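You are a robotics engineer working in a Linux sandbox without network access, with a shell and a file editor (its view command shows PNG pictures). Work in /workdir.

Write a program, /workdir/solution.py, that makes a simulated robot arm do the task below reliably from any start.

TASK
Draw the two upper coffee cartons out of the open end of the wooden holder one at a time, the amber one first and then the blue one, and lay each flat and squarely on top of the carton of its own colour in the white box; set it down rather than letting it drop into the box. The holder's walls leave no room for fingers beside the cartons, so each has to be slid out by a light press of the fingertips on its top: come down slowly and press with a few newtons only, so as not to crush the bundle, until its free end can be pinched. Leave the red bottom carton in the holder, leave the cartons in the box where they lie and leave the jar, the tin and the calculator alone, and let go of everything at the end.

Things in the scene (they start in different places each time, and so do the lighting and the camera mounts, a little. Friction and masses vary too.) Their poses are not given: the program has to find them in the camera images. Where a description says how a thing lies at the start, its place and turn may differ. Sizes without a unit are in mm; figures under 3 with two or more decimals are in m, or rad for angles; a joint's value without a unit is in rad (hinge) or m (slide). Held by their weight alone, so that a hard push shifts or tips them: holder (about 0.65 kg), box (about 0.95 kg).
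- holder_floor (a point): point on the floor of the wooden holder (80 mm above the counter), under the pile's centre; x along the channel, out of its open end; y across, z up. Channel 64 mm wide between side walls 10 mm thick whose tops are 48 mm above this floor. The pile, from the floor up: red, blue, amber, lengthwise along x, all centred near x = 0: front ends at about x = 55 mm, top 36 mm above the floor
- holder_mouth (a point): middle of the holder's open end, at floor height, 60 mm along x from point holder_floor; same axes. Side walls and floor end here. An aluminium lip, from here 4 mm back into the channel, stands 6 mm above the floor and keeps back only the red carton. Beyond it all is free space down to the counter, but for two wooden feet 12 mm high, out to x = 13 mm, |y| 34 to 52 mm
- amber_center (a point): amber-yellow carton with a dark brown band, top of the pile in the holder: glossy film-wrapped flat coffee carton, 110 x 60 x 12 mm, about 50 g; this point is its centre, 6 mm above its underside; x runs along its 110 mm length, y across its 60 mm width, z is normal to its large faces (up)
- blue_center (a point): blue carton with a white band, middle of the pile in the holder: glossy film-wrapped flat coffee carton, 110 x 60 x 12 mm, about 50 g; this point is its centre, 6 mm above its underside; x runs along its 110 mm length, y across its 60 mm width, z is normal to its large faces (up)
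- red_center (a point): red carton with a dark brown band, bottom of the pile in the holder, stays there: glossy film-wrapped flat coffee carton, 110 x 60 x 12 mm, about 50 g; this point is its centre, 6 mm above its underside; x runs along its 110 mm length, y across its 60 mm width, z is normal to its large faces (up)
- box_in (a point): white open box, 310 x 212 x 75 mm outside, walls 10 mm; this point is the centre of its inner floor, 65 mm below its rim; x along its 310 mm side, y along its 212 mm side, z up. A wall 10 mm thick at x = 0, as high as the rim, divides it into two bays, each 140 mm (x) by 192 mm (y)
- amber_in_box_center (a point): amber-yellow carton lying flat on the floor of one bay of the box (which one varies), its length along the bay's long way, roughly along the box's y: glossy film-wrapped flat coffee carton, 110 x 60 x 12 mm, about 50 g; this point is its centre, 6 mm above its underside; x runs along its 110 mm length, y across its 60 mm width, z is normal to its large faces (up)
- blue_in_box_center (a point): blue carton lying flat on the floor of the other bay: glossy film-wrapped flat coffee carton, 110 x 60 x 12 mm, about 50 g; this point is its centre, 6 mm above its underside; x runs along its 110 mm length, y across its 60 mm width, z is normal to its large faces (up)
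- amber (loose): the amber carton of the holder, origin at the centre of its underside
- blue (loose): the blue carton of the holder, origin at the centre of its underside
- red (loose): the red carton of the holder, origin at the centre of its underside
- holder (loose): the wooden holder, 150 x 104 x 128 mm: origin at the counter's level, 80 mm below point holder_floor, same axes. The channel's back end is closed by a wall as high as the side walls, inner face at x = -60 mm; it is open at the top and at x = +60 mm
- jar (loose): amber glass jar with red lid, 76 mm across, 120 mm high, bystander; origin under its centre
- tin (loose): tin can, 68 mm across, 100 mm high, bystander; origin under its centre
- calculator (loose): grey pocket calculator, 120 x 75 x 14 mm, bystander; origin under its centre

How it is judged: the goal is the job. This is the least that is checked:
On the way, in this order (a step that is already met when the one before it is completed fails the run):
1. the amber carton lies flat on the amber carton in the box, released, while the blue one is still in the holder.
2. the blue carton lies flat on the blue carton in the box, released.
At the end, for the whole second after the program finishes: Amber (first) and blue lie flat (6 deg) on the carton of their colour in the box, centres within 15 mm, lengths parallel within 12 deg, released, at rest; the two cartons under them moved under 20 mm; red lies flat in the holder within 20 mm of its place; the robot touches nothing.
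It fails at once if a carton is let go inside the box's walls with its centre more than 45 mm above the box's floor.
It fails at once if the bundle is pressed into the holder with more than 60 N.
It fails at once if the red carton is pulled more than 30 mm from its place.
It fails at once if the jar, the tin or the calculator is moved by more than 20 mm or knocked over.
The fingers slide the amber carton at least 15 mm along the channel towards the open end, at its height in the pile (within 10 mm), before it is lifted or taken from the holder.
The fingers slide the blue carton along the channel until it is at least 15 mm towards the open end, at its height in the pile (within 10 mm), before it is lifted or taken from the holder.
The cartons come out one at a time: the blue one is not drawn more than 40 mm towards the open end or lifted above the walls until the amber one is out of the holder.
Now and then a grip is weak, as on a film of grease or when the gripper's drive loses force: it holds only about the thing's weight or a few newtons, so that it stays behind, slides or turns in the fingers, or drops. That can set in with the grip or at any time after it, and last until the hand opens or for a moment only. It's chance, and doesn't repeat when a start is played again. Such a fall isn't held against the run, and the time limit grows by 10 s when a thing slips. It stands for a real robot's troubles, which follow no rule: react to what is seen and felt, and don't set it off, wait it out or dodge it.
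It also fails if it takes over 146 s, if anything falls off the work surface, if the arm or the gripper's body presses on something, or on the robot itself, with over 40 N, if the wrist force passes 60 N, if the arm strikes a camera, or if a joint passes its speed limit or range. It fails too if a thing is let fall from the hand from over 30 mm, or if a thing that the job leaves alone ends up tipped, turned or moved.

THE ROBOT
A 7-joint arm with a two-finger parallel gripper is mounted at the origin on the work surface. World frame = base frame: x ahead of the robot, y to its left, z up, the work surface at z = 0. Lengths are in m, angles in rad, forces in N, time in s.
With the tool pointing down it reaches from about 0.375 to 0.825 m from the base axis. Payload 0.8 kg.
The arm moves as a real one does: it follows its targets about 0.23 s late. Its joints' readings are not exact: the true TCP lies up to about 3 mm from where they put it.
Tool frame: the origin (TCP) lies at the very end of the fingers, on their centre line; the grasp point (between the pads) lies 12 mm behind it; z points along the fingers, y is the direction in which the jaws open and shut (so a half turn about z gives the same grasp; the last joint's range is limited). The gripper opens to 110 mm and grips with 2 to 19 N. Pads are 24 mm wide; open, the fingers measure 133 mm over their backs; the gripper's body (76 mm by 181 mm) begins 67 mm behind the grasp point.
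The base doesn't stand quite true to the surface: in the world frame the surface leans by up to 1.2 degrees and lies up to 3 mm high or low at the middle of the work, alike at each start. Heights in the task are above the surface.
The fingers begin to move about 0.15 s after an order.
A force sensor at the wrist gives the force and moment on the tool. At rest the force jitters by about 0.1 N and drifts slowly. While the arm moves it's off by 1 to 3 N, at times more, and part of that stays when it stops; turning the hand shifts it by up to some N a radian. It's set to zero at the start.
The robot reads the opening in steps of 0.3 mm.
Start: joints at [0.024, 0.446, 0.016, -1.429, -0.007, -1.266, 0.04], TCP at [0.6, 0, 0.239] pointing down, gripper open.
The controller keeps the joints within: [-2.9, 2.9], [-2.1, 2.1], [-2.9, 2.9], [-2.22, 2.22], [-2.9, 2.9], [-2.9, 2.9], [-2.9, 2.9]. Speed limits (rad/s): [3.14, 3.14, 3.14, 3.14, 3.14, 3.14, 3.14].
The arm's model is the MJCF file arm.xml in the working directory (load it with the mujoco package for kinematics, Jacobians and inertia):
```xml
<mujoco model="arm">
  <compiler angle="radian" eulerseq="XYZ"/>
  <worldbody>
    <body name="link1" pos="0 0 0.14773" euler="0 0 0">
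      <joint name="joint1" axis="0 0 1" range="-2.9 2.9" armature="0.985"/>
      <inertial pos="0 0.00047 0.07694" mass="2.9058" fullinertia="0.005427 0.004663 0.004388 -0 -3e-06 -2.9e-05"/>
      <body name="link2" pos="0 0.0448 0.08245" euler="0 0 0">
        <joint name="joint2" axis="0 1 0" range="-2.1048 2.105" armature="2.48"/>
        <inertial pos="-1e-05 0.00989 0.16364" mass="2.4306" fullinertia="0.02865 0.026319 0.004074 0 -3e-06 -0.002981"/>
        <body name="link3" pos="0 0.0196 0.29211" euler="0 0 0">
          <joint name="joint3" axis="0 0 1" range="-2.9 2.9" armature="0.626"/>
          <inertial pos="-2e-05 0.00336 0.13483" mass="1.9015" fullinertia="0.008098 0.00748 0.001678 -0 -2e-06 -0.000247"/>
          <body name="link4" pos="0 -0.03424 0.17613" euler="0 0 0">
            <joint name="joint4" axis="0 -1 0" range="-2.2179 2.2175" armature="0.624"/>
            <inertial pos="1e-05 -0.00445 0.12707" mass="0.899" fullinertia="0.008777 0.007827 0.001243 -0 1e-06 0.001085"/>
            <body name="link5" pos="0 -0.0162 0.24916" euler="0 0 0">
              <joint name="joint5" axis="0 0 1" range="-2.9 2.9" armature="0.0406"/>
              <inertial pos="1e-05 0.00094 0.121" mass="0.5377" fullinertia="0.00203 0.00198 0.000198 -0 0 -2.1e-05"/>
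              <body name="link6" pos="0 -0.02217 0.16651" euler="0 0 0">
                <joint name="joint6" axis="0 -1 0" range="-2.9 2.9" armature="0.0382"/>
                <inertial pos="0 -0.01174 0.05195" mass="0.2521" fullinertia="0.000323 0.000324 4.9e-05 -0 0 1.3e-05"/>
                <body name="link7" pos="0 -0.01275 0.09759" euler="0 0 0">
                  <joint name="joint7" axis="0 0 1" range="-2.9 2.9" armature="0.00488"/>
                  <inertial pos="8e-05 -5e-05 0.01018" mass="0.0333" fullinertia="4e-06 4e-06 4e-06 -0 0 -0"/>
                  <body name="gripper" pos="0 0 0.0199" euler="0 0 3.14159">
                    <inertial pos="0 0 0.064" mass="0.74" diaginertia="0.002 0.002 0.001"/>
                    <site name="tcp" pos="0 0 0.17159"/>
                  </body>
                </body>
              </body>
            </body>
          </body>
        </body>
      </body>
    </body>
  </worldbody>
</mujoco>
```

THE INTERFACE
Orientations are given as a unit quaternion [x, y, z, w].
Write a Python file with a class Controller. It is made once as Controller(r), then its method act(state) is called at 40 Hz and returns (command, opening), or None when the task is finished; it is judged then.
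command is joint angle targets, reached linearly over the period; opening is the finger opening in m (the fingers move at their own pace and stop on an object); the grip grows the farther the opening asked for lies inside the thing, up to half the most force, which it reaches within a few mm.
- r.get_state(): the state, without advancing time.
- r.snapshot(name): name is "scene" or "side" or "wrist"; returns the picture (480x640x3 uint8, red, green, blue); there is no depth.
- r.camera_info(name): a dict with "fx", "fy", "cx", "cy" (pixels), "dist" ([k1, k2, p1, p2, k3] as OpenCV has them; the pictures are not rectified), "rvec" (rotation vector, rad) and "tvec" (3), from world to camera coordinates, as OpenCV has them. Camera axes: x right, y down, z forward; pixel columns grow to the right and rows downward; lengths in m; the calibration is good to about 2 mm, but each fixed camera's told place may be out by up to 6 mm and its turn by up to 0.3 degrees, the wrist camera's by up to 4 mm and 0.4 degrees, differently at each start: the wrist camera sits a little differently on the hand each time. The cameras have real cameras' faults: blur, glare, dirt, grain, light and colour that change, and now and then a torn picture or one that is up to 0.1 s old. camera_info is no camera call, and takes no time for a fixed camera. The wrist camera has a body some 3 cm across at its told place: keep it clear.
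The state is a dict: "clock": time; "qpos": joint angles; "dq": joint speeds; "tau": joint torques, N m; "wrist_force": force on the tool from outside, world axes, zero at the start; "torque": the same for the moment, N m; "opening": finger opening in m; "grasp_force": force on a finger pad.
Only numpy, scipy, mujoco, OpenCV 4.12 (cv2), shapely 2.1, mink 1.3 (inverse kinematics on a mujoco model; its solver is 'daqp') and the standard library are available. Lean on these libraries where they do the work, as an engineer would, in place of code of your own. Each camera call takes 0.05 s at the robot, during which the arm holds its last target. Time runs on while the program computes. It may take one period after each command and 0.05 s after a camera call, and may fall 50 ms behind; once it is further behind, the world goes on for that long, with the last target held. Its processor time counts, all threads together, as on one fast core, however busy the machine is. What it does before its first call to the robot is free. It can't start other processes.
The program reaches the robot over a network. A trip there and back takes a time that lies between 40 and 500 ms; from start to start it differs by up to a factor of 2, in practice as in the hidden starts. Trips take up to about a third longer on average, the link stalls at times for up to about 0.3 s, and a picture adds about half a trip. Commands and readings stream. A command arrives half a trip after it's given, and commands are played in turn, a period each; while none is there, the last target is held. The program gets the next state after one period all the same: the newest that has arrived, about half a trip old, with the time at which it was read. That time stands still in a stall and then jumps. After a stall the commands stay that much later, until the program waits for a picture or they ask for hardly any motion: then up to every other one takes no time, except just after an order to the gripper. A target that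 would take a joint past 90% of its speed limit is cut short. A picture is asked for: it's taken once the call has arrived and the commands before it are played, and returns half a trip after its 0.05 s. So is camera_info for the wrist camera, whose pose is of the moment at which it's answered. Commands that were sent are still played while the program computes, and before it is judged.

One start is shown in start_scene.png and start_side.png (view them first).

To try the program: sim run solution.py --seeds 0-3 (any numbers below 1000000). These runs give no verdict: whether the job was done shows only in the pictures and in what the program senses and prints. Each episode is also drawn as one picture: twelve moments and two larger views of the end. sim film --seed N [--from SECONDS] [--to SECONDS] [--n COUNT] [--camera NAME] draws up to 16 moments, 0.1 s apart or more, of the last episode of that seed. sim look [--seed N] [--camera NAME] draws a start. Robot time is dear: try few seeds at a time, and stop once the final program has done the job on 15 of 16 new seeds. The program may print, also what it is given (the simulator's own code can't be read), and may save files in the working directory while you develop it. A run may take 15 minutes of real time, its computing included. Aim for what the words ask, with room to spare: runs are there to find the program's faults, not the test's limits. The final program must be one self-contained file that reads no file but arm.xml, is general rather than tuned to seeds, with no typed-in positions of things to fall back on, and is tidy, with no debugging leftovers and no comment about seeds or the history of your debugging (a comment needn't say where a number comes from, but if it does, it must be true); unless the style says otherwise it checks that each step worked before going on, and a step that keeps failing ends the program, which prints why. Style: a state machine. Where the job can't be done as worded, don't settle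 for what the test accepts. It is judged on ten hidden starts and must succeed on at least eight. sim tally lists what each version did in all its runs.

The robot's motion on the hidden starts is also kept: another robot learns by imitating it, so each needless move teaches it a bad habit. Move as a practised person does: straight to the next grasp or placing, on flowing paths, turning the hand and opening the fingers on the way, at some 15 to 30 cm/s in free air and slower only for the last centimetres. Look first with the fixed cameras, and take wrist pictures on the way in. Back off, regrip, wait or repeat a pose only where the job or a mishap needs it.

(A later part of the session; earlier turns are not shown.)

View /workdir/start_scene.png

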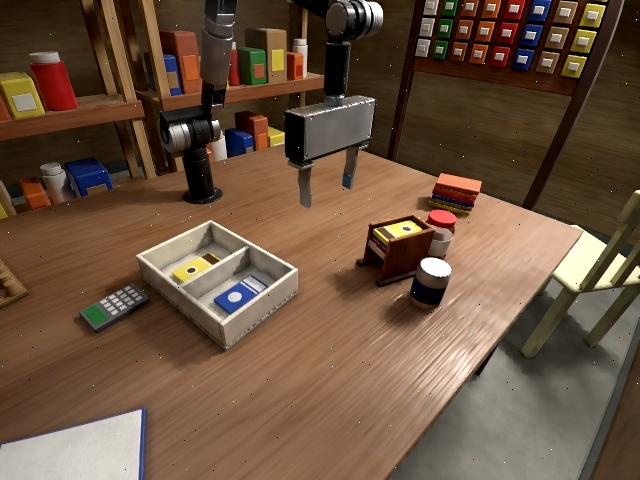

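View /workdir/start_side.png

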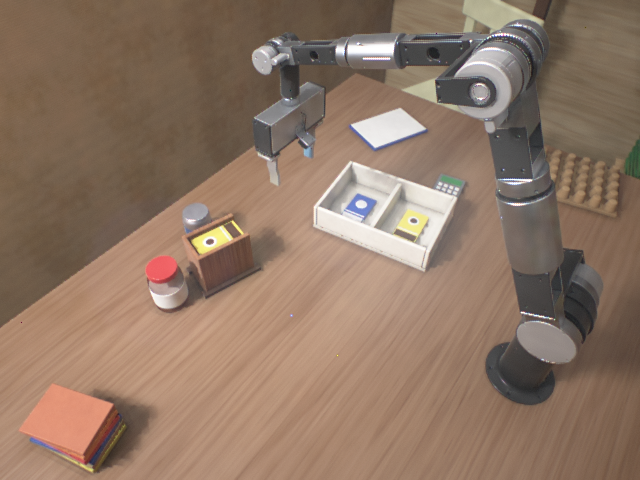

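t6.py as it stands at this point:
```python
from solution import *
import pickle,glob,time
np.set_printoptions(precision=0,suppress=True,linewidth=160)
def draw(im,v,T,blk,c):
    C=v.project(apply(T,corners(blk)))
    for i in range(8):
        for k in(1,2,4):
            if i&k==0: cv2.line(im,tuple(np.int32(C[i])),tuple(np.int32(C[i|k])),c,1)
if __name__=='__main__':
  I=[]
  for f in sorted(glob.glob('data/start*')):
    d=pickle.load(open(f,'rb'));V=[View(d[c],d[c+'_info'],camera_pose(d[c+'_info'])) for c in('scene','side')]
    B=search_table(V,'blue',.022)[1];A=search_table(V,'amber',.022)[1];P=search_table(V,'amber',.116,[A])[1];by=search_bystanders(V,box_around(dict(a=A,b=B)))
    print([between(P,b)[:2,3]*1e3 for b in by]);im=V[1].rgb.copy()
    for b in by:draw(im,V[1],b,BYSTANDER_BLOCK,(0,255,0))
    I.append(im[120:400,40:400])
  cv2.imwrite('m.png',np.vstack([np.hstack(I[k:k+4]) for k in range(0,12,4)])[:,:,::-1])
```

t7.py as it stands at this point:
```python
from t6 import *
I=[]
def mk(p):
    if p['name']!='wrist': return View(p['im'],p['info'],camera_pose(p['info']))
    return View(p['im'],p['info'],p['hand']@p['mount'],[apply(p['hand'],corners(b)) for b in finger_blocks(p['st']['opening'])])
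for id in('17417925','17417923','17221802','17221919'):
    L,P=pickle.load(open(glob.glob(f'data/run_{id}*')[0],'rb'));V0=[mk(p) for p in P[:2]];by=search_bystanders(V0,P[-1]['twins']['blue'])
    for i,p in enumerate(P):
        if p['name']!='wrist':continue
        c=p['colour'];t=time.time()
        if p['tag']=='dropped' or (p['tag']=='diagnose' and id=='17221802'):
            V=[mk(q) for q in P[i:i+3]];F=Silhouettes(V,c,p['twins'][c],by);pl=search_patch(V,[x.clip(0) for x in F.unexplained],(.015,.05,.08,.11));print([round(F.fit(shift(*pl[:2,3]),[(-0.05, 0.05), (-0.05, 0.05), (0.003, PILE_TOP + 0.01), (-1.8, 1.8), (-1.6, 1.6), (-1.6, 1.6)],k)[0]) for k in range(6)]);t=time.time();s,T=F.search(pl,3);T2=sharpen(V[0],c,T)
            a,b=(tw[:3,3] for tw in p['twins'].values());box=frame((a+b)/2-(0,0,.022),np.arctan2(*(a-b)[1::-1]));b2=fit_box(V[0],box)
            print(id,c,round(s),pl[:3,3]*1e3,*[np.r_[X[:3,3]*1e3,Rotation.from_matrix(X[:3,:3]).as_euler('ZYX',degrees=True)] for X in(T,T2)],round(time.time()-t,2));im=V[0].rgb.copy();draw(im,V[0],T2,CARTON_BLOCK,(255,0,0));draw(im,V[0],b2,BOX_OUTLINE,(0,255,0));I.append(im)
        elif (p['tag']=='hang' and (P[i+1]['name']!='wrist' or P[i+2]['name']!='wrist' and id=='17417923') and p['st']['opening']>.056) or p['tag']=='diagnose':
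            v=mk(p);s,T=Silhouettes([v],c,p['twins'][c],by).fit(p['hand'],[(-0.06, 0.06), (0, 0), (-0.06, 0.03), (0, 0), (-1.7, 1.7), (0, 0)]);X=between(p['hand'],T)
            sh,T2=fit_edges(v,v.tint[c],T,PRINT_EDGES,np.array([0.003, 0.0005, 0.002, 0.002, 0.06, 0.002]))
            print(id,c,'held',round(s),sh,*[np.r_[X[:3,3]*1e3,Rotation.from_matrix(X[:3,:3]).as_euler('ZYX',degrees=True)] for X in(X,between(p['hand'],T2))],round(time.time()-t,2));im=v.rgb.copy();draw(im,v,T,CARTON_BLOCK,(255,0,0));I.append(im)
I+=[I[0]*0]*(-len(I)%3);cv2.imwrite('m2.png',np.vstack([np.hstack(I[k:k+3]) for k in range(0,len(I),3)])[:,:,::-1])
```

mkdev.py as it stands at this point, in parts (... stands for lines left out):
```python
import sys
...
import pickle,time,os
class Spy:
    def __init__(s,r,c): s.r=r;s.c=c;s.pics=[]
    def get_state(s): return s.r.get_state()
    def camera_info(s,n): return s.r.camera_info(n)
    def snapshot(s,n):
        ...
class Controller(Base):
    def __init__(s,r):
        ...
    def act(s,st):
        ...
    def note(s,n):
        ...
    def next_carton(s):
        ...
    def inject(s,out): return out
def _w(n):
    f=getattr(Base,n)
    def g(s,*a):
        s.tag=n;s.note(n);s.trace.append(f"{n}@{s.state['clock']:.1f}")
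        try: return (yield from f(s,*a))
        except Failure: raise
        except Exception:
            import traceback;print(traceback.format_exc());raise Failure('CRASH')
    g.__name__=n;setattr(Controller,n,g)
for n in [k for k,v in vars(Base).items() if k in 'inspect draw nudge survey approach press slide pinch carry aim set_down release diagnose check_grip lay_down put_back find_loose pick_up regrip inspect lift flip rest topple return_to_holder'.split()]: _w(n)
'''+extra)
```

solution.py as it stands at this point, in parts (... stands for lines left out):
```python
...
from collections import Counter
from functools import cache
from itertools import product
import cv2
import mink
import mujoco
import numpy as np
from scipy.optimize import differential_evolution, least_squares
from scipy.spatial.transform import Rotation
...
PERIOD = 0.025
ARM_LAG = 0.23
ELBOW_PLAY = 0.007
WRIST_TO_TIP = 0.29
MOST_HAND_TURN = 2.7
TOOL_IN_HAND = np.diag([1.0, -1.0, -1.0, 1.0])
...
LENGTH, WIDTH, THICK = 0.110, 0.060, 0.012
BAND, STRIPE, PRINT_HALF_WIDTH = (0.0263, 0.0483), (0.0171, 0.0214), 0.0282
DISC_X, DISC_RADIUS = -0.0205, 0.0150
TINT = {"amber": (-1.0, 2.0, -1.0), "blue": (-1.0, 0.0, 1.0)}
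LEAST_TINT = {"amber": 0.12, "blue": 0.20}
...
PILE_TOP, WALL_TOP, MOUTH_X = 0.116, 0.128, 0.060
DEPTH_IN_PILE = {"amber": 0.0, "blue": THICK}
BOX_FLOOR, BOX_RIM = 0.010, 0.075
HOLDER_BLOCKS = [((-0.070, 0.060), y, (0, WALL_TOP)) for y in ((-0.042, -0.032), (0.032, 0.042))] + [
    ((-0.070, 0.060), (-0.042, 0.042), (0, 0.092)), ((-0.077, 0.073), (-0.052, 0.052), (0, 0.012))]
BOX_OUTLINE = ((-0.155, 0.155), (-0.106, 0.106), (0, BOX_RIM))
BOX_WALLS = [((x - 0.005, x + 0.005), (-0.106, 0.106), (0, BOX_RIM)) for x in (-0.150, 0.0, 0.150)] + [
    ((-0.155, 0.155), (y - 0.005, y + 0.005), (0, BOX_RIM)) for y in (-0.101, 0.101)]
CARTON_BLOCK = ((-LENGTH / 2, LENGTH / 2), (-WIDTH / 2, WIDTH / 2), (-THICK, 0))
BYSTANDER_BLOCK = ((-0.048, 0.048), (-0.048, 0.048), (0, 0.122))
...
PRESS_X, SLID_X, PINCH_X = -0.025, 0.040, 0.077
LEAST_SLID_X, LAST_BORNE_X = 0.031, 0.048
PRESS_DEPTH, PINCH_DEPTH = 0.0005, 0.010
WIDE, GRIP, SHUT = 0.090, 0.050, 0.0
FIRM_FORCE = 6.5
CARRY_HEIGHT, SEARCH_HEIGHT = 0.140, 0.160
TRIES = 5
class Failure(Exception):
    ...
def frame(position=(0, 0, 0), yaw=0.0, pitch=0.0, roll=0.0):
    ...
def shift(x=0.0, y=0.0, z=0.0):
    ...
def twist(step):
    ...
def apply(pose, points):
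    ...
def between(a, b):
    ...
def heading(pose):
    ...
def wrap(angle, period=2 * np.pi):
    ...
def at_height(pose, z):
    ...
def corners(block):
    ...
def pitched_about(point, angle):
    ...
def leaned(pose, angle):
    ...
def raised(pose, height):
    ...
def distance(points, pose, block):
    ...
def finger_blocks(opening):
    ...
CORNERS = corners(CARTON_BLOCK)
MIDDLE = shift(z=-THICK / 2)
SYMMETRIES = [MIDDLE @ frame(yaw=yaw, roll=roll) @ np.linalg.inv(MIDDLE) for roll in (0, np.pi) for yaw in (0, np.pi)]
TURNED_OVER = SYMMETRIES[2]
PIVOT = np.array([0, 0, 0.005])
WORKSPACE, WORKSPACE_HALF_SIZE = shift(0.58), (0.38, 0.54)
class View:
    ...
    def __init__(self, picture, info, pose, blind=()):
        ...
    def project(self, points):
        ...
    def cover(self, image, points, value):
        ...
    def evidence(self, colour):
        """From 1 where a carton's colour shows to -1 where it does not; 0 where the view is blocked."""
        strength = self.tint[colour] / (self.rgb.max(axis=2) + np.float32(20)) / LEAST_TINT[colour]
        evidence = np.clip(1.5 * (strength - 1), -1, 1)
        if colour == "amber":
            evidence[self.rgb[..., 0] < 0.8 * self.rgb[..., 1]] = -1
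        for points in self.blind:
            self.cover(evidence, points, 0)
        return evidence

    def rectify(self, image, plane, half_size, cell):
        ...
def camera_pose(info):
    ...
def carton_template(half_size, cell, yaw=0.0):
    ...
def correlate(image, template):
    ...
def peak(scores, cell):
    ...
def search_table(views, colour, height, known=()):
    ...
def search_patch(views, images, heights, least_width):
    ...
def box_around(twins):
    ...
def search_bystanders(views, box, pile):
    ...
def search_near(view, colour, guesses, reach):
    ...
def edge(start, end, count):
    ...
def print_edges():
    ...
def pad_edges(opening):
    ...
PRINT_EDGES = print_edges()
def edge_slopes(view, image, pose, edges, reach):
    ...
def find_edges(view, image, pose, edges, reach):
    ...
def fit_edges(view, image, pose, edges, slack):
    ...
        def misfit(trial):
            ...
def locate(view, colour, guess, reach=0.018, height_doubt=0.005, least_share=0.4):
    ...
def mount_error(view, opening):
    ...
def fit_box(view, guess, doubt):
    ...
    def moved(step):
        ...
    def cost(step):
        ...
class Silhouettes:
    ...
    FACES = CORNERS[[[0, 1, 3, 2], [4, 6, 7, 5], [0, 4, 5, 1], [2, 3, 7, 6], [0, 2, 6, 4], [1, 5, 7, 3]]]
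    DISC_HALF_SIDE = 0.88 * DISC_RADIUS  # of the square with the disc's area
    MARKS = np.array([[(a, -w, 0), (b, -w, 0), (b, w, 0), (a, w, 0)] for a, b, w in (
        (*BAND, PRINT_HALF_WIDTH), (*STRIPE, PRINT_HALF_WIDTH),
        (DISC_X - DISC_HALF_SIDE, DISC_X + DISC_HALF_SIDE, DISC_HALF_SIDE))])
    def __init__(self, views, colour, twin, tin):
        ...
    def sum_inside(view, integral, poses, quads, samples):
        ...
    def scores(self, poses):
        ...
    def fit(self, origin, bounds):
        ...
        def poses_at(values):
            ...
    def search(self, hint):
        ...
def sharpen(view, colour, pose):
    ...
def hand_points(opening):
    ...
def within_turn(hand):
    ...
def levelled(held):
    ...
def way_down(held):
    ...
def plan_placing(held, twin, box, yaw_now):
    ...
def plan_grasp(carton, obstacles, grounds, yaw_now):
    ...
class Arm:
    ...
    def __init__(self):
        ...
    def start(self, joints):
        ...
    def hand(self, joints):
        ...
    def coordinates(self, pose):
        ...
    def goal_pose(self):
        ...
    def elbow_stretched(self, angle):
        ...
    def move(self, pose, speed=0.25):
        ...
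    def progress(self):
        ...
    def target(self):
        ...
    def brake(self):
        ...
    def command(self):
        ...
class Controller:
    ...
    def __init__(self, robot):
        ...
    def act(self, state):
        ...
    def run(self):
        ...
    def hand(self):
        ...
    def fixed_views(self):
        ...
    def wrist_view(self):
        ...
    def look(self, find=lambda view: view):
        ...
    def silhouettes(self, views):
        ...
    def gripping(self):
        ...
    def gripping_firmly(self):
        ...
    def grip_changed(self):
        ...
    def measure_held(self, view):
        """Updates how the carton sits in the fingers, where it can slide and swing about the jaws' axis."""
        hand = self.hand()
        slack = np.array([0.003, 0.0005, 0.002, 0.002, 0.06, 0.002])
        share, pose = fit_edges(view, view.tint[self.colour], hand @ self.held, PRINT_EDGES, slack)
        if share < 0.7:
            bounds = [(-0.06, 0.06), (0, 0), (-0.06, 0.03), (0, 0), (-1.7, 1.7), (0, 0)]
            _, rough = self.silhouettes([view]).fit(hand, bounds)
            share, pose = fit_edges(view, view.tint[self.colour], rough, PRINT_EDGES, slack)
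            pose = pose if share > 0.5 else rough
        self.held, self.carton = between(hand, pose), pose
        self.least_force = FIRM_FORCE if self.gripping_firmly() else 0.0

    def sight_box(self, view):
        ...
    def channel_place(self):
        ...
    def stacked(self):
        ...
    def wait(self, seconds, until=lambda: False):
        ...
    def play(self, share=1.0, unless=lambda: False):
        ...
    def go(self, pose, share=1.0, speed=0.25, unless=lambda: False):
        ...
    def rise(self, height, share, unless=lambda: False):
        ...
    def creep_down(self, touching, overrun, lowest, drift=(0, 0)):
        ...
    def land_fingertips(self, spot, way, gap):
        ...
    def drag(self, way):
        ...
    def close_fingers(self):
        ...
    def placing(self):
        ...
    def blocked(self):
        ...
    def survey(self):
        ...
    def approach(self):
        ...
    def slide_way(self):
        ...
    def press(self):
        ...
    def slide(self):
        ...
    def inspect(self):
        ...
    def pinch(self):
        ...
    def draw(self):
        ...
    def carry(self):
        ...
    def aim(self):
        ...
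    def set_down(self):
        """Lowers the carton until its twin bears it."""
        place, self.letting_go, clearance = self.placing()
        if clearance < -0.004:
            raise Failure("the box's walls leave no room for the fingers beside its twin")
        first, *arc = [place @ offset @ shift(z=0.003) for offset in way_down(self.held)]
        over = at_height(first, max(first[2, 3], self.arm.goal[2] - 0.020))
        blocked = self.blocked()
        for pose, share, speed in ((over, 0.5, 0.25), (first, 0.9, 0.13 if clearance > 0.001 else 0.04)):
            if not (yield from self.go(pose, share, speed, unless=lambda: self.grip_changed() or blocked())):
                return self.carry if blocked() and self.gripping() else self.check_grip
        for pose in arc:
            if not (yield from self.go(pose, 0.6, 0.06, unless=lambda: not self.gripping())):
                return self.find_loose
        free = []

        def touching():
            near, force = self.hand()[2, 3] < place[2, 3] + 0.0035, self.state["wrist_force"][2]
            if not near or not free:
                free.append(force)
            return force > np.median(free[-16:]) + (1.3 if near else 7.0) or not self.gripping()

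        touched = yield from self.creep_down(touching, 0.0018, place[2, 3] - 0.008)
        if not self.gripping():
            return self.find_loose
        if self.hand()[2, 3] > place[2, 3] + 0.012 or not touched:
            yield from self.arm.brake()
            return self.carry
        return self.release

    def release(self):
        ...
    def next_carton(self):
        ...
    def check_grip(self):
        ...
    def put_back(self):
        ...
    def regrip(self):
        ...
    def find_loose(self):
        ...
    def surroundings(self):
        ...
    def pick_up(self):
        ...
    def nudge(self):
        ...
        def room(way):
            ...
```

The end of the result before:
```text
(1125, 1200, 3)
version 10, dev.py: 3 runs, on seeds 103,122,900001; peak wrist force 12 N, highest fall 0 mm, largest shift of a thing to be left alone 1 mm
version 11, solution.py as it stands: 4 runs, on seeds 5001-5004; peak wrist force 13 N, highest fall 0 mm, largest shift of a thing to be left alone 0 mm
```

```bash
cd /workdir && sim run solution.py --seeds 5005-5008 | tee f2.txt; cat > ends.py <<'E'
import cv2,sys,glob,numpy as np
I=[]
for s in sys.argv[1:]:
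    im=cv2.imread(sorted(glob.glob(f'pics/film_*_{s}.png'))[-1])[675:].copy();cv2.putText(im,s,(5,60),0,1.3,(0,255,0),3);I.append(im)
cv2.imwrite('m.png',cv2.resize(np.vstack([np.hstack(I[k:k+2]) for k in range(0,len(I),2)]),None,fx=.8,fy=.8,interpolation=cv2.INTER_AREA))
E
python ends.py 5001 5002 5003 5004 5005 5006 5007 5008
```

View /workdir/m.png

```text
seed 5005: ran (44.43 s, 1.14 s of it while the program computed)
  peaks (forces smoothed over 0.04 s; joint_speed as a share of its limit): {'wrist_N': 12.57, 'joint_speed': 0.7}
  printed:
    Both cartons are stacked in the box.
seed 5006: ran (40.8 s, 0.91 s of it while the program computed)
  peaks (forces smoothed over 0.04 s; joint_speed as a share of its limit): {'wrist_N': 8.66, 'joint_speed': 0.79}
  printed:
    Both cartons are stacked in the box.
seed 5007: ran (71.05 s, 2.19 s of it while the program computed)
  peaks (forces smoothed over 0.04 s; joint_speed as a share of its limit): {'wrist_N': 5.74, 'joint_speed': 0.67}
  printed:
    Stopped at the amber carton: step 'carry' keeps failing.
seed 5008: ran (43.75 s, 1.09 s of it while the program computed)
  peaks (forces smoothed over 0.04 s; joint_speed as a share of its limit): {'wrist_N': 9.43, 'joint_speed': 0.73}
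  printed:
    Both cartons are stacked in the box.
seed 5005 drawn, picture: /workdir/pics/film_51_5005.png
seed 5006 drawn, picture: /workdir/pics/film_51_5006.png
seed 5007 drawn, picture: /workdir/pics/film_51_5007.png
seed 5008 drawn, picture: /workdir/pics/film_51_5008.png
4 run
```

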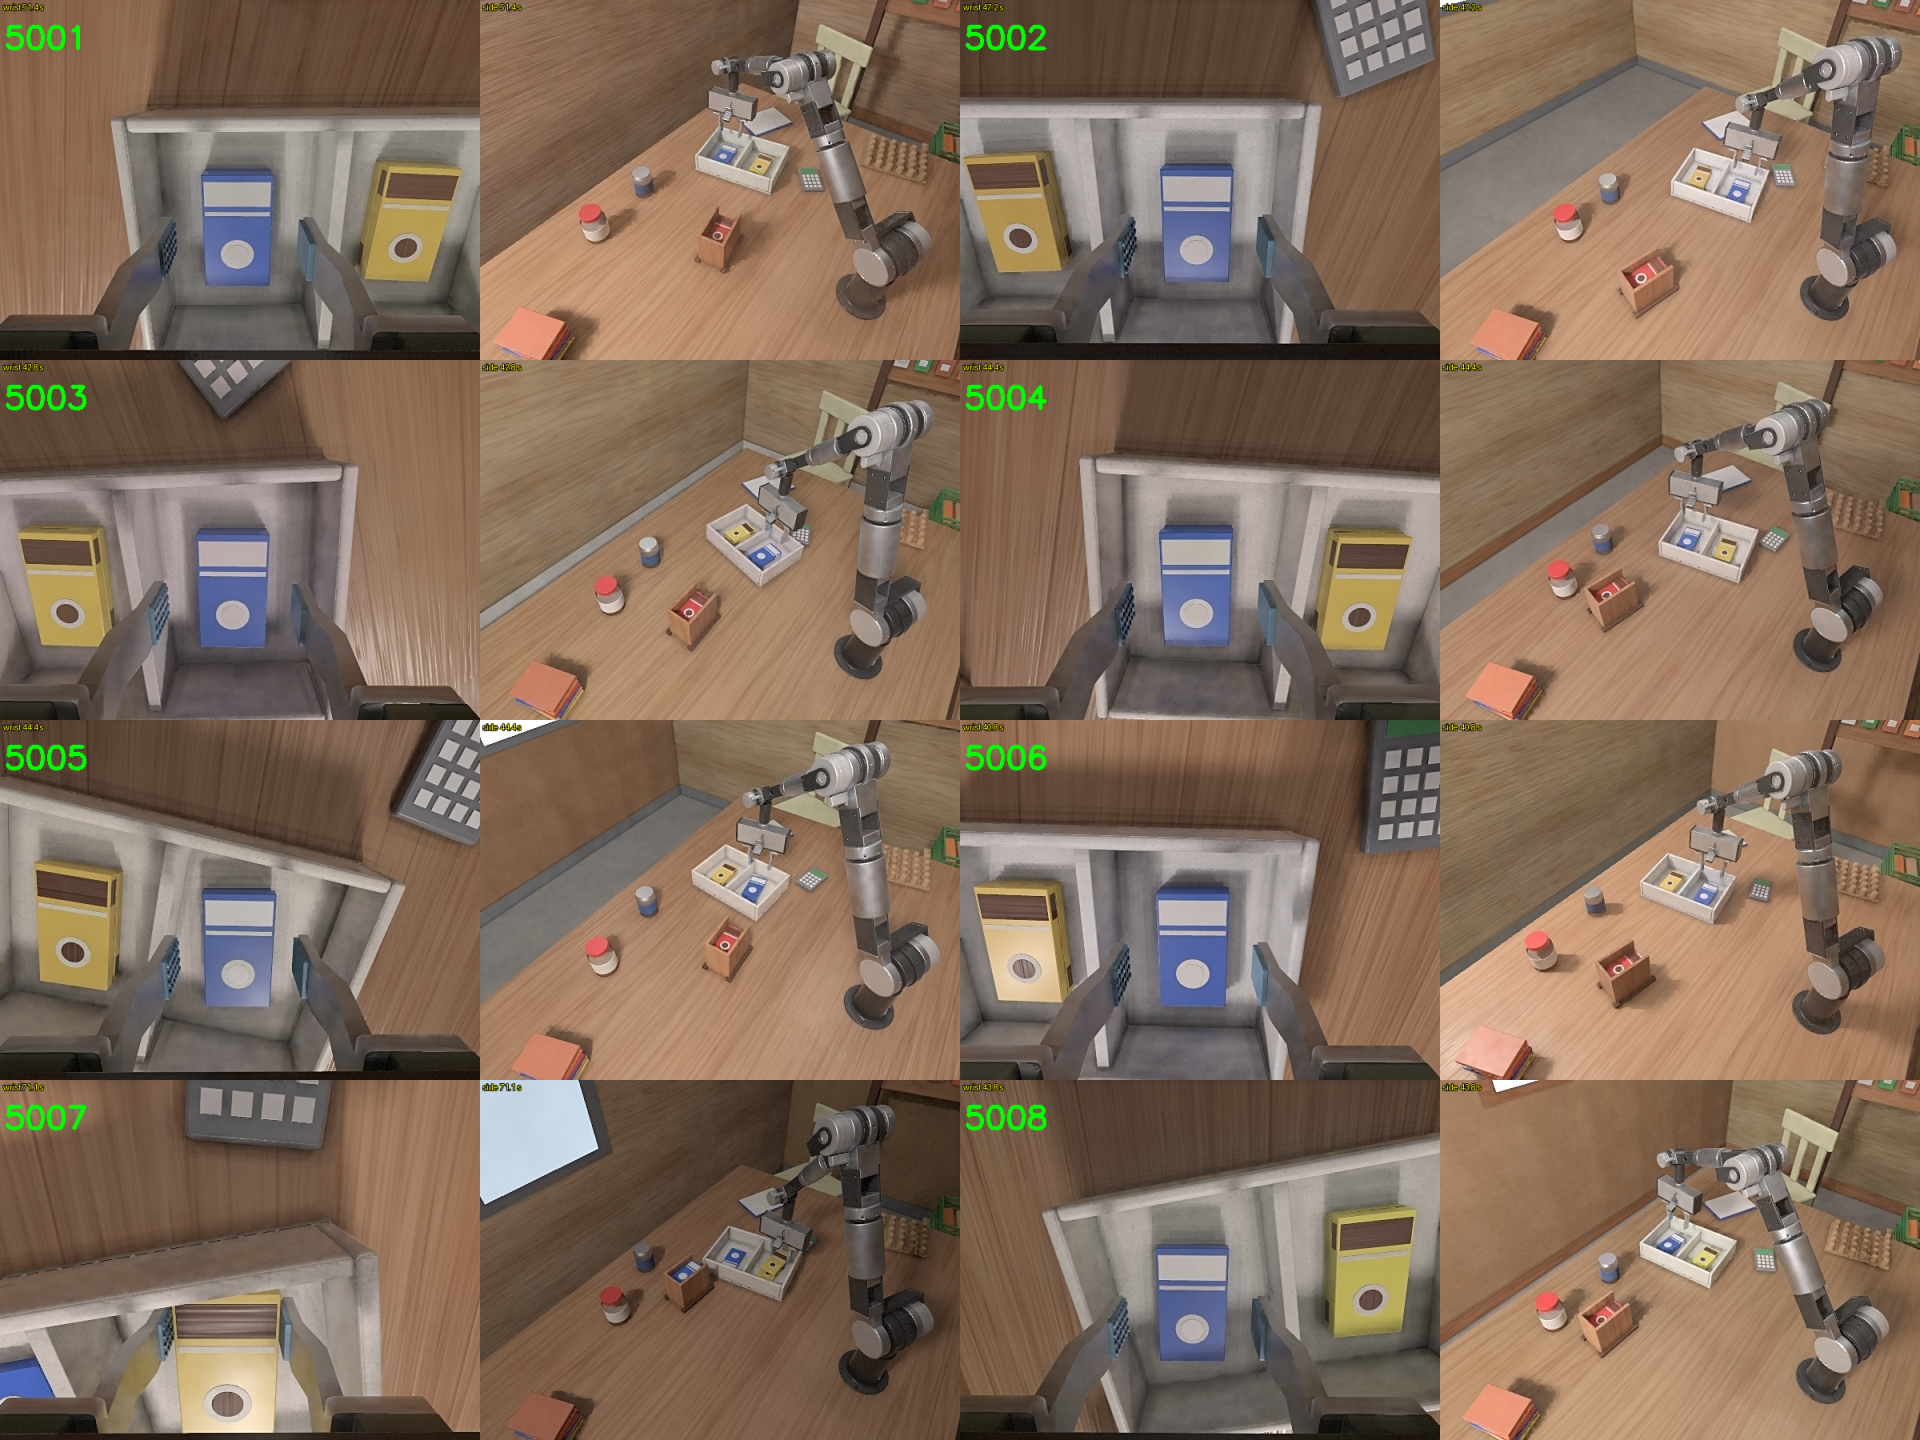

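View /workdir/pics/film_51_5007.png

```bash
cd /workdir && sim film --seed 5007 --from 13 --to 43 --n 16 --camera wrist
```

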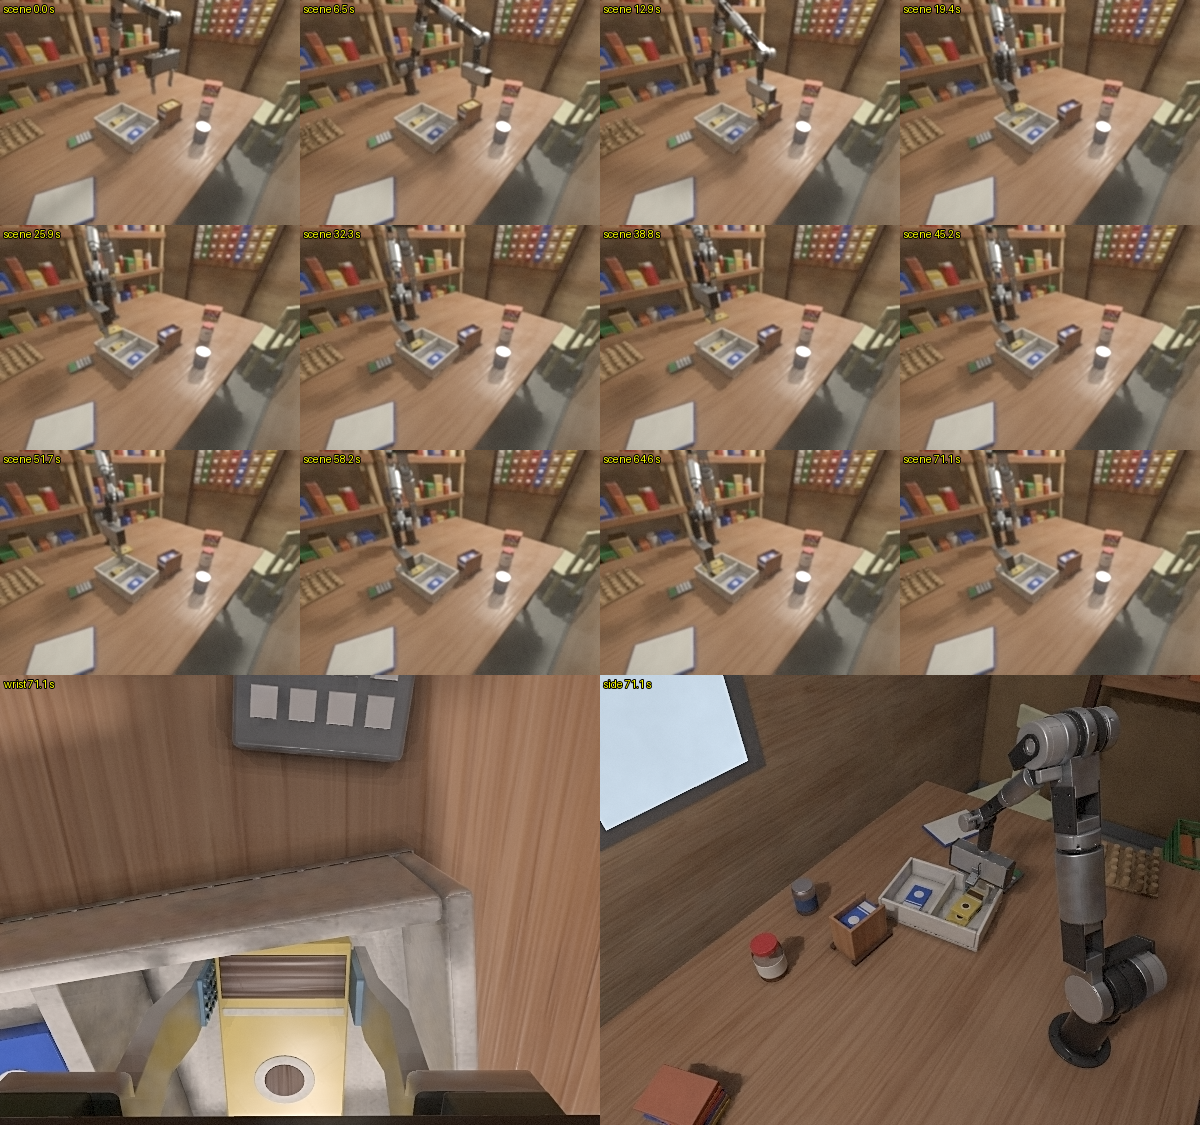

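```text
picture: /workdir/pics/part_0_5007.png
```

View /workdir/pics/part_0_5007.png

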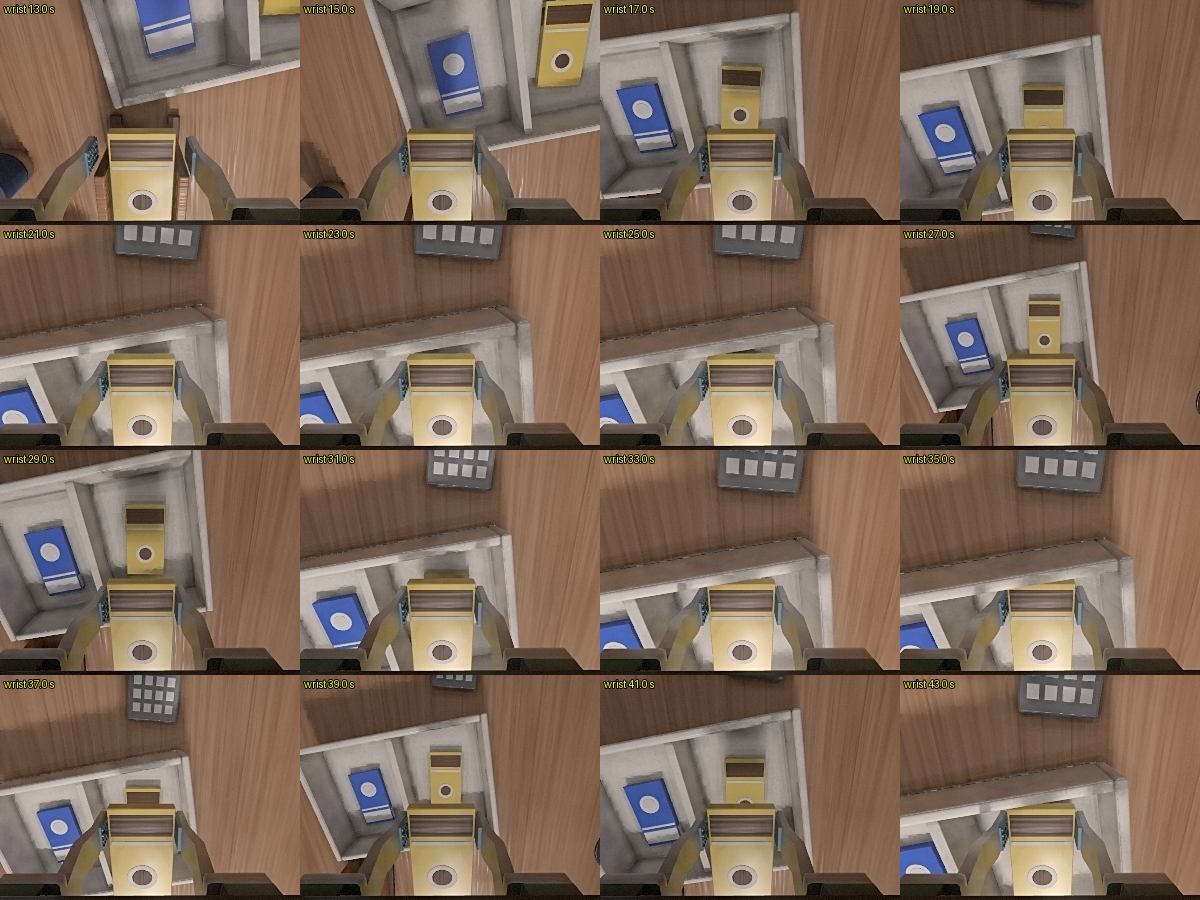

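```bash
cd /workdir && cat > inj4.py <<'E'
TRIES=2
E
python mkdev.py inj4.py && sim run dev.py --seeds 5007 | tee out.txt | cut -c1-600
cat > mh.py <<'E'
from t6 import *
import sys
exec(open('t7.py').read().split('for id in')[0])
np.set_printoptions(precision=1,suppress=True)
c6=lambda X:np.r_[X[:3,3]*1e3,Rotation.from_matrix(X[:3,:3]).as_euler('ZYX',degrees=True)]
for id in sys.argv[1:]:
    L,P=pickle.load(open(glob.glob(f'data/run_{id}*')[0],'rb'))
    for p in P:
        if p['tag'] not in('aim','check_grip') or p['held'] is None or abs(p['st']['opening']-.06)>.004:continue
        v=mk(p);c=p['colour'];slack=np.array([0.003, 0.0005, 0.002, 0.002, 0.06, 0.002])
        sh,T=fit_edges(v,v.tint[c],p['hand']@p['held'],PRINT_EDGES,slack)
        s,R=Silhouettes([v],c,p['twins'][c],shift(5)).fit(p['hand'],[(-0.06, 0.06), (0, 0), (-0.06, 0.03), (0, 0), (-1.7, 1.7), (0, 0)])
        s2,R2=fit_edges(v,v.tint[c],R,PRINT_EDGES,slack)
        print(id,c,p['tag'],c6(p['held']),round(sh,2),c6(between(p['hand'],T)),'DE',round(s),c6(between(p['hand'],R)),round(s2,2),'twin',c6(p['twins'][c])[:3])
        im=v.rgb.copy();draw(im,v,R,CARTON_BLOCK,(255,0,0));draw(im,v,T,CARTON_BLOCK,(0,255,0));I+=[im,np.uint8(np.dstack([v.evidence(c)*127+127]*3)),np.uint8(np.dstack([(v.tint[c]*2+60).clip(0,255)]*3))]
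cv2.imwrite('m.png',np.vstack([np.hstack(I[k:k+3]) for k in range(0,min(len(I),9),3)])[:,:,::-1])
E
python mh.py $(grep ' id ' out.txt | awk '{print $2}')
```

View /workdir/m.png

```text
seed 5007: ran (38.92 s, 0.97 s of it while the program computed)
  peaks (forces smoothed over 0.04 s; joint_speed as a share of its limit): {'wrist_N': 5.72, 'joint_speed': 0.66}
  printed:
    id 21746375_70
    Stopped at the amber carton: step 'carry' keeps failing.
    survey@0.0 approach@3.1 press@6.1 slide@8.2 inspect@9.4 (x41.0 y2.4) pinch@11.4 draw@13.0 carry@13.8 aim@15.1 (swing -64 aside -0 open 72 clear 11.0 yaw -93) set_down@16.3 carry@24.5 aim@25.8 (swing -64 aside 0 open 72 clear 7.8 yaw -93) set_down@27.0
seed 5007 drawn, picture: /workdir/pics/film_52_5007.png
1 run
21746375_70 amber aim [-36.   0.  10.   0.   0.   0.] 0.6 [-35.8  -0.   10.3   0.    0.2   0. ] DE 1446 [-17.2  -0.  -50.6   0.  -64.   -0. ] 0.49 twin [ 408. -184.   22.]
21746375_70 amber aim [-17.2  -0.  -50.6   0.  -64.   -0. ] 0.49 [-17.4  -0.  -50.5   0.  -63.7   0. ] DE 909 [-20.7   0.  -57.3  -0.  -63.8   0. ] 0.49 twin [ 413.6 -183.    28. ]
```

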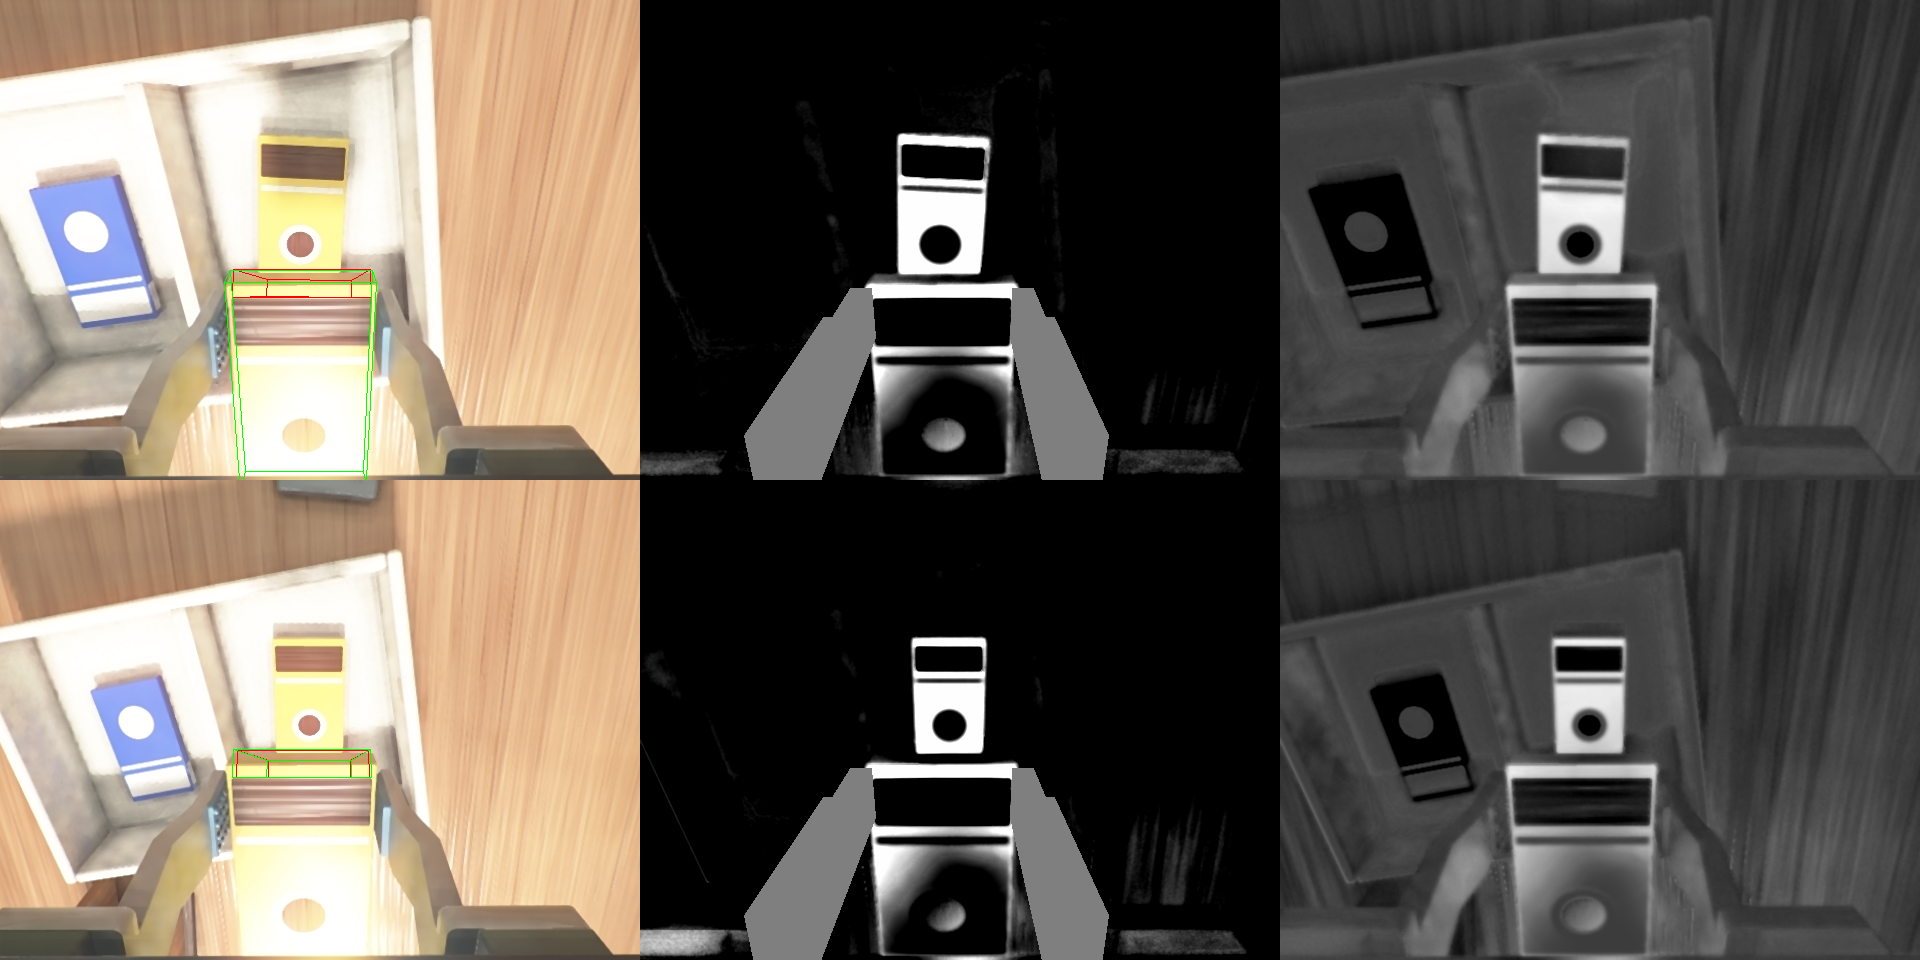

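```bash
cd /workdir && cp solution.py sol_v11.py && python - <<'E'
s=open('solution.py').read()
def r(a,b):
    global s
    assert s.count(a)==1,a
    s=s.replace(a,b)
r('''        """From 1 where a carton's colour shows to -1 where it does not; 0 where the view is blocked."""''',
'''        """From 1 where a carton's colour shows to -1 where it does not; near 0 where blocked or washed out."""''')
r('''        for points in self.blind:
            self.cover(evidence, points, 0)''','''        glare = self.rgb[..., 1] > 245
        evidence[glare] = evidence[glare].clip(-0.2)
        for points in self.blind:
            self.cover(evidence, points, 0)''')
r("        if share < 0.7:\n","        if share < 0.55:\n")
r("self.creep_down(touching, 0.0018, place[2, 3] - 0.008)","self.creep_down(touching, 0.0018, self.twins[self.colour][2, 3] - 0.008)")
open('solution.py','w').write(s)
E
head -5 t6.py; python mh.py $(ls data | grep run_ | sed 's/run_//;s/.pkl//' | awk '$1>="18946"') 2>&1 | cut -c1-200
```

```text
from solution import *
import pickle,glob,time
np.set_printoptions(precision=0,suppress=True,linewidth=160)
def draw(im,v,T,blk,c):
    C=v.project(apply(T,corners(blk)))
18946222_57 amber aim [-15.    0.3  10.   -0.    0.   -2.4] 0.2 [-16.2  -0.5  10.6   0.   -0.1  -2.4] DE 13878 [-16.2   0.   -1.3   0.  -28.6  -0. ] 1.0 twin [ 472. -200.   22.]
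18946222_57 blue aim [  2.3   0.1  -1.5 179.6  22.8 179.3] 0.0 [  2.3   0.1  -1.5 179.6  22.8 179.3] DE 27418 [ -9.2  -0.    0.6 180.  -11.  180. ] 0.22 twin [ 621.6 -204.9   31.8]
18946226_63 amber aim [ 0.  -0.1 10.   0.   0.3  1.2] 0.98 [ 0.7 -0.4  9.1 -0.1 -0.6  1.2] DE 18089 [-0.5  0.   6.7 -0.   0.9  0. ] 1.0 twin [ 677.  -131.7   24.2]
18946226_63 blue aim [-33.8   0.   10.    0.    0.    0. ] 1.0 [-32.4  -0.2  10.4  -0.    0.   -0. ] DE 14043 [-33.6  -0.    9.   -0.    1.   -0. ] 1.0 twin [ 536.5 -160.1   27.4]
18946226_63 blue check_grip [-32.4  -0.2  10.4  -0.    0.   -0. ] 1.0 [-32.3  -0.5   6.1   0.   -6.4   0. ] DE 11578 [-33.7   0.    3.6   0.   -6.5  -0. ] 1.0 twin [ 536.5 -162.5   27.2]
18946226_63 blue aim [-32.3  -0.5   6.1   0.   -6.4   0. ] 1.0 [-32.7  -0.5   5.5   0.1  -6.2   0. ] DE 12060 [-33.8   0.    3.4   0.   -6.6  -0. ] 1.0 twin [ 536.5 -162.5   27.2]
19212356_18 amber aim [-29.8   0.2  -3.1 179.9   2.1 178.5] 0.3 [-33.7   0.2  -2.4 179.9   3.5 178.5] DE 21483 [-28.1   0.   -4.7 180.    1.1 180. ] 0.01 twin [ 456. -196.   22.]
19212356_18 blue aim [-0.1  0.3 10.   0.  -0.9 -2.5] 0.94 [ 2.2 -0.2  9.   0.1 -0.2 -2.5] DE 19488 [ 1.6  0.   7.5  0.  -0.3 -0. ] 1.0 twin [ 580.8 -224.5   29.3]
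19212357_59 amber aim [-14.2  -0.4  11.6   0.3   6.4   3.1] 0.9 [-13.3  -0.4  10.5  -0.2   5.4   3. ] DE 7226 [-14.9  -0.    7.3  -0.    5.6  -0. ] 0.95 twin [424.3 -77.   20. ]
19212357_59 blue aim [-0.   0.2 10.   0.  -0.4 -1.9] 0.96 [ 0.3 -0.   9.1  0.2 -0.2 -1.8] DE 3436 [ -3.8  -0.  -13.6 180.   55.8 180. ] 0.0 twin [575.7 -92.6  27.5]
19319183_18 amber aim [-15.9   0.1   6.6  -0.  -12.5  -0.6] 0.16 [-16.5  -0.1   9.2   0.2 -27.9  -0.7] DE 10248 [-15.    0.    2.3  -0.  -14.2   0. ] 1.0 twin [ 566.2 -277.7   27.1]
19319183_18 blue aim [-30.3  -0.    8.4  -0.   -3.1   0. ] 1.0 [-28.5  -0.4   7.5   0.   -0.5   0. ] DE 7939 [-30.5   0.    2.8   0.   -4.8  -0. ] 1.0 twin [ 424. -256.   22.]
19319186_16 amber aim [ 0.  -0.3 10.   0.   0.1  2.8] 0.94 [ 0.9 -0.4  7.1 -0.1  0.5  2.7] DE 9184 [-0.5  0.   4.2  0.   0.3 -0. ] 0.98 twin [ 551.  -246.    21.9]
19319186_16 blue aim [-15.1   0.1   9.8   0.   -0.9  -1.1] 1.0 [-13.5  -0.2   0.2   0.6 -26.1  -1.2] DE 2015 [-60.5   0.  -33.9 180.   36.6   0. ] 0.36 twin [ 412. -248.   22.]
19883534_25 amber aim [-36.7   0.   10.    0.    0.    0. ] 1.0 [-36.9   0.1  10.1   0.    0.3   0. ] DE 16052 [-36.    0.   10.9   0.   -0.9  -0. ] 1.0 twin [ 484. -184.   22.]
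19883534_25 blue aim [-35.5   0.   10.    0.    0.    0. ] 1.0 [-35.3   0.   10.2  -0.    0.1  -0. ] DE 14636 [-35.9   0.    9.5  -0.    0.5  -0. ] 1.0 twin [ 626.5 -191.9   28.2]
19883534_73 amber aim [-38.2   0.   10.    0.    0.    0. ] 0.98 [-38.2   0.1  10.    0.    0.    0. ] DE 10411 [-40.4  -0.    7.7   0.    1.9   0. ] 0.99 twin [ 568.5 -119.1   24.5]
19883534_73 blue aim [-36.8   0.   10.    0.    0.    0. ] 1.0 [-37.   -0.1  10.2   0.    0.    0. ] DE 14913 [-37.2   0.   10.1   0.    0.4   0. ] 1.0 twin [423.8 -91.9  28.3]
19883608_0 amber aim [-36.   0.  10.   0.   0.   0.] 1.0 [-36.3   0.2  10.4  -0.1   0.3  -0. ] DE 15785 [-36.1   0.   10.4   0.   -0.7   0. ] 1.0 twin [ 452. -316.   22.]
19883608_0 blue aim [-36.   0.  10.   0.   0.   0.] 1.0 [-36.4  -0.3   9.8   0.    0.2   0. ] DE 9155 [-37.2   0.    9.   -0.    1.5   0. ] 1.0 twin [ 606.1 -261.    30.5]
19883791_24 amber aim [-35.5   0.   10.    0.    0.    0. ] 1.0 [-35.7  -0.4  10.4  -0.    0.4  -0. ] DE 12089 [-36.5  -0.    9.6  -0.    0.7   0. ] 1.0 twin [ 456. -196.   22.]
19883791_24 blue aim [-34.8   0.   10.    0.    0.    0. ] 1.0 [-34.4  -0.3  10.3   0.    0.2  -0. ] DE 16387 [-35.4   0.    9.3  -0.    1.1   0. ] 1.0 twin [ 580.8 -224.6   29.2]
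21030478_33 amber aim [-37.4   0.   10.    0.    0.    0. ] 0.99 [-37.3  -0.2  11.2   0.   -0.    0. ] DE 14241 [-39.9   0.    8.3   0.    1.6  -0. ] 0.99 twin [ 464. -192.   22.]
21030478_33 blue aim [-37.   0.  10.   0.   0.   0.] 1.0 [-36.2  -0.1  11.1   0.   -0.    0. ] DE 14430 [-37.8   0.    9.1  -0.    1.    0. ] 1.0 twin [ 616.1 -179.6   27.7]
21030479_41 amber aim [-35.5   0.   10.    0.    0.    0. ] 1.0 [-36.3   0.2  10.2  -0.1   0.3  -0. ] DE 15803 [-35.7  -0.   10.5  -0.   -0.9  -0. ] 1.0 twin [ 452. -316.   22.]
21030479_41 blue aim [-35.4   0.   10.    0.    0.    0. ] 0.96 [-36.7   0.2  10.   -0.1   0.   -0. ] DE 8986 [-38.3   0.    8.3   0.    1.7   0. ] 0.98 twin [ 606.  -261.1   30.5]
21030483_57 amber aim [-38.9   0.   10.    0.    0.    0. ] 0.96 [-39.1  -0.2   9.7   0.    0.8   0. ] DE 13131 [-40.3   0.    8.3  -0.    1.7   0. ] 0.96 twin [ 584.7 -283.1   24. ]
21030483_57 blue aim [-36.5   0.   10.    0.    0.    0. ] 1.0 [-36.5  -0.3  10.2  -0.    0.4  -0. ] DE 10678 [-37.   -0.    9.9   0.    1.5  -0. ] 1.0 twin [ 432.7 -290.6   31.9]
21030516_25 amber aim [-34.6   0.   10.    0.    0.    0. ] 0.99 [-34.7  -0.5  10.4  -0.    0.   -0. ] DE 15668 [-36.    0.    8.6   0.    0.5  -0. ] 0.99 twin [ 504.8 -212.5   25.7]
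21030516_25 blue aim [-35.8   0.   10.    0.    0.    0. ] 1.0 [-35.5  -0.5  10.3   0.   -0.1   0. ] DE 13138 [-37.3  -0.    8.4   0.    1.9  -0. ] 1.0 twin [ 653.4 -249.7   29.1]
21152421_31 amber check_grip [-38.   0.  10.   0.   0.   0.] 0.94 [-38.2  -0.    7.6  -0.1   0.2  -0. ] DE -652 [-55.1   0.  -38.2 180.   54.1 180. ] 0.49 twin [ 420. -252.   22.]
21152421_31 amber aim [-38.6   0.   10.    0.    0.    0. ] 0.81 [-38.5  -0.4  10.   -0.   -0.1  -0. ] DE 212 [-25.5   0.  -57.2  -0.  -62.6   0. ] 0.49 twin [ 420. -252.   22.]
21152421_31 blue aim [-36.4   0.   10.    0.    0.    0. ] 1.0 [-37.4  -0.2   9.4  -0.    0.3  -0. ] DE 1683 [-16.2   0.  -55.8  -0.  -68.3   0. ] 0.35 twin [ 566.8 -265.7   30.1]
21152423_7 amber aim [-37.   0.  10.   0.   0.   0.] 0.99 [-37.5  -0.2  10.   -0.    0.3  -0. ] DE 15076 [-37.3   0.    9.9   0.   -0.7  -0. ] 0.99 twin [ 679.7 -142.    24.4]
21152423_7 blue check_grip [-35.6   0.   10.    0.    0.    0. ] 0.89 [-35.4  -0.7   9.2   0.   -0.1  -0. ] DE 1419 [-22.    0.  -57.2   0.  -62.5  -0. ] 0.49 twin [ 533.1 -125.9   28. ]
21152423_7 blue aim [-36.3   0.   10.    0.    0.    0. ] 1.0 [-35.7  -0.4  10.    0.    0.2   0. ] DE 5001 [-38.7   0.    6.8   0.    3.2   0. ] 1.0 twin [ 533.1 -125.9   28. ]
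21152442_72 amber aim [-38.7   0.   10.    0.    0.    0. ] 0.95 [-39.2  -0.3   9.5  -0.    1.   -0. ] DE 13074 [-40.    0.    8.5  -0.    1.1   0. ] 0.95 twin [ 584.8 -283.    24.1]
21152442_72 blue aim [-35.8   0.   10.    0.    0.    0. ] 1.0 [-35.6  -0.4  10.6  -0.    0.3  -0. ] DE 10708 [-36.9   0.    9.4  -0.    1.8   0. ] 1.0 twin [ 432.8 -290.5   32.1]
21746375_70 amber aim [-36.   0.  10.   0.   0.   0.] 0.6 [-35.8  -0.   10.3   0.    0.2   0. ] DE 1446 [-17.4  -0.  -50.6   0.  -63.8  -0. ] 0.49 twin [ 408. -184.   22.]
21746375_70 amber aim [-17.2  -0.  -50.6   0.  -64.   -0. ] 0.49 [-17.4  -0.  -50.5   0.  -63.7   0. ] DE 1314 [-59.2   0.  -22.9 180.   44.4   0. ] 0.0 twin [ 413.6 -183.    28. ]
```

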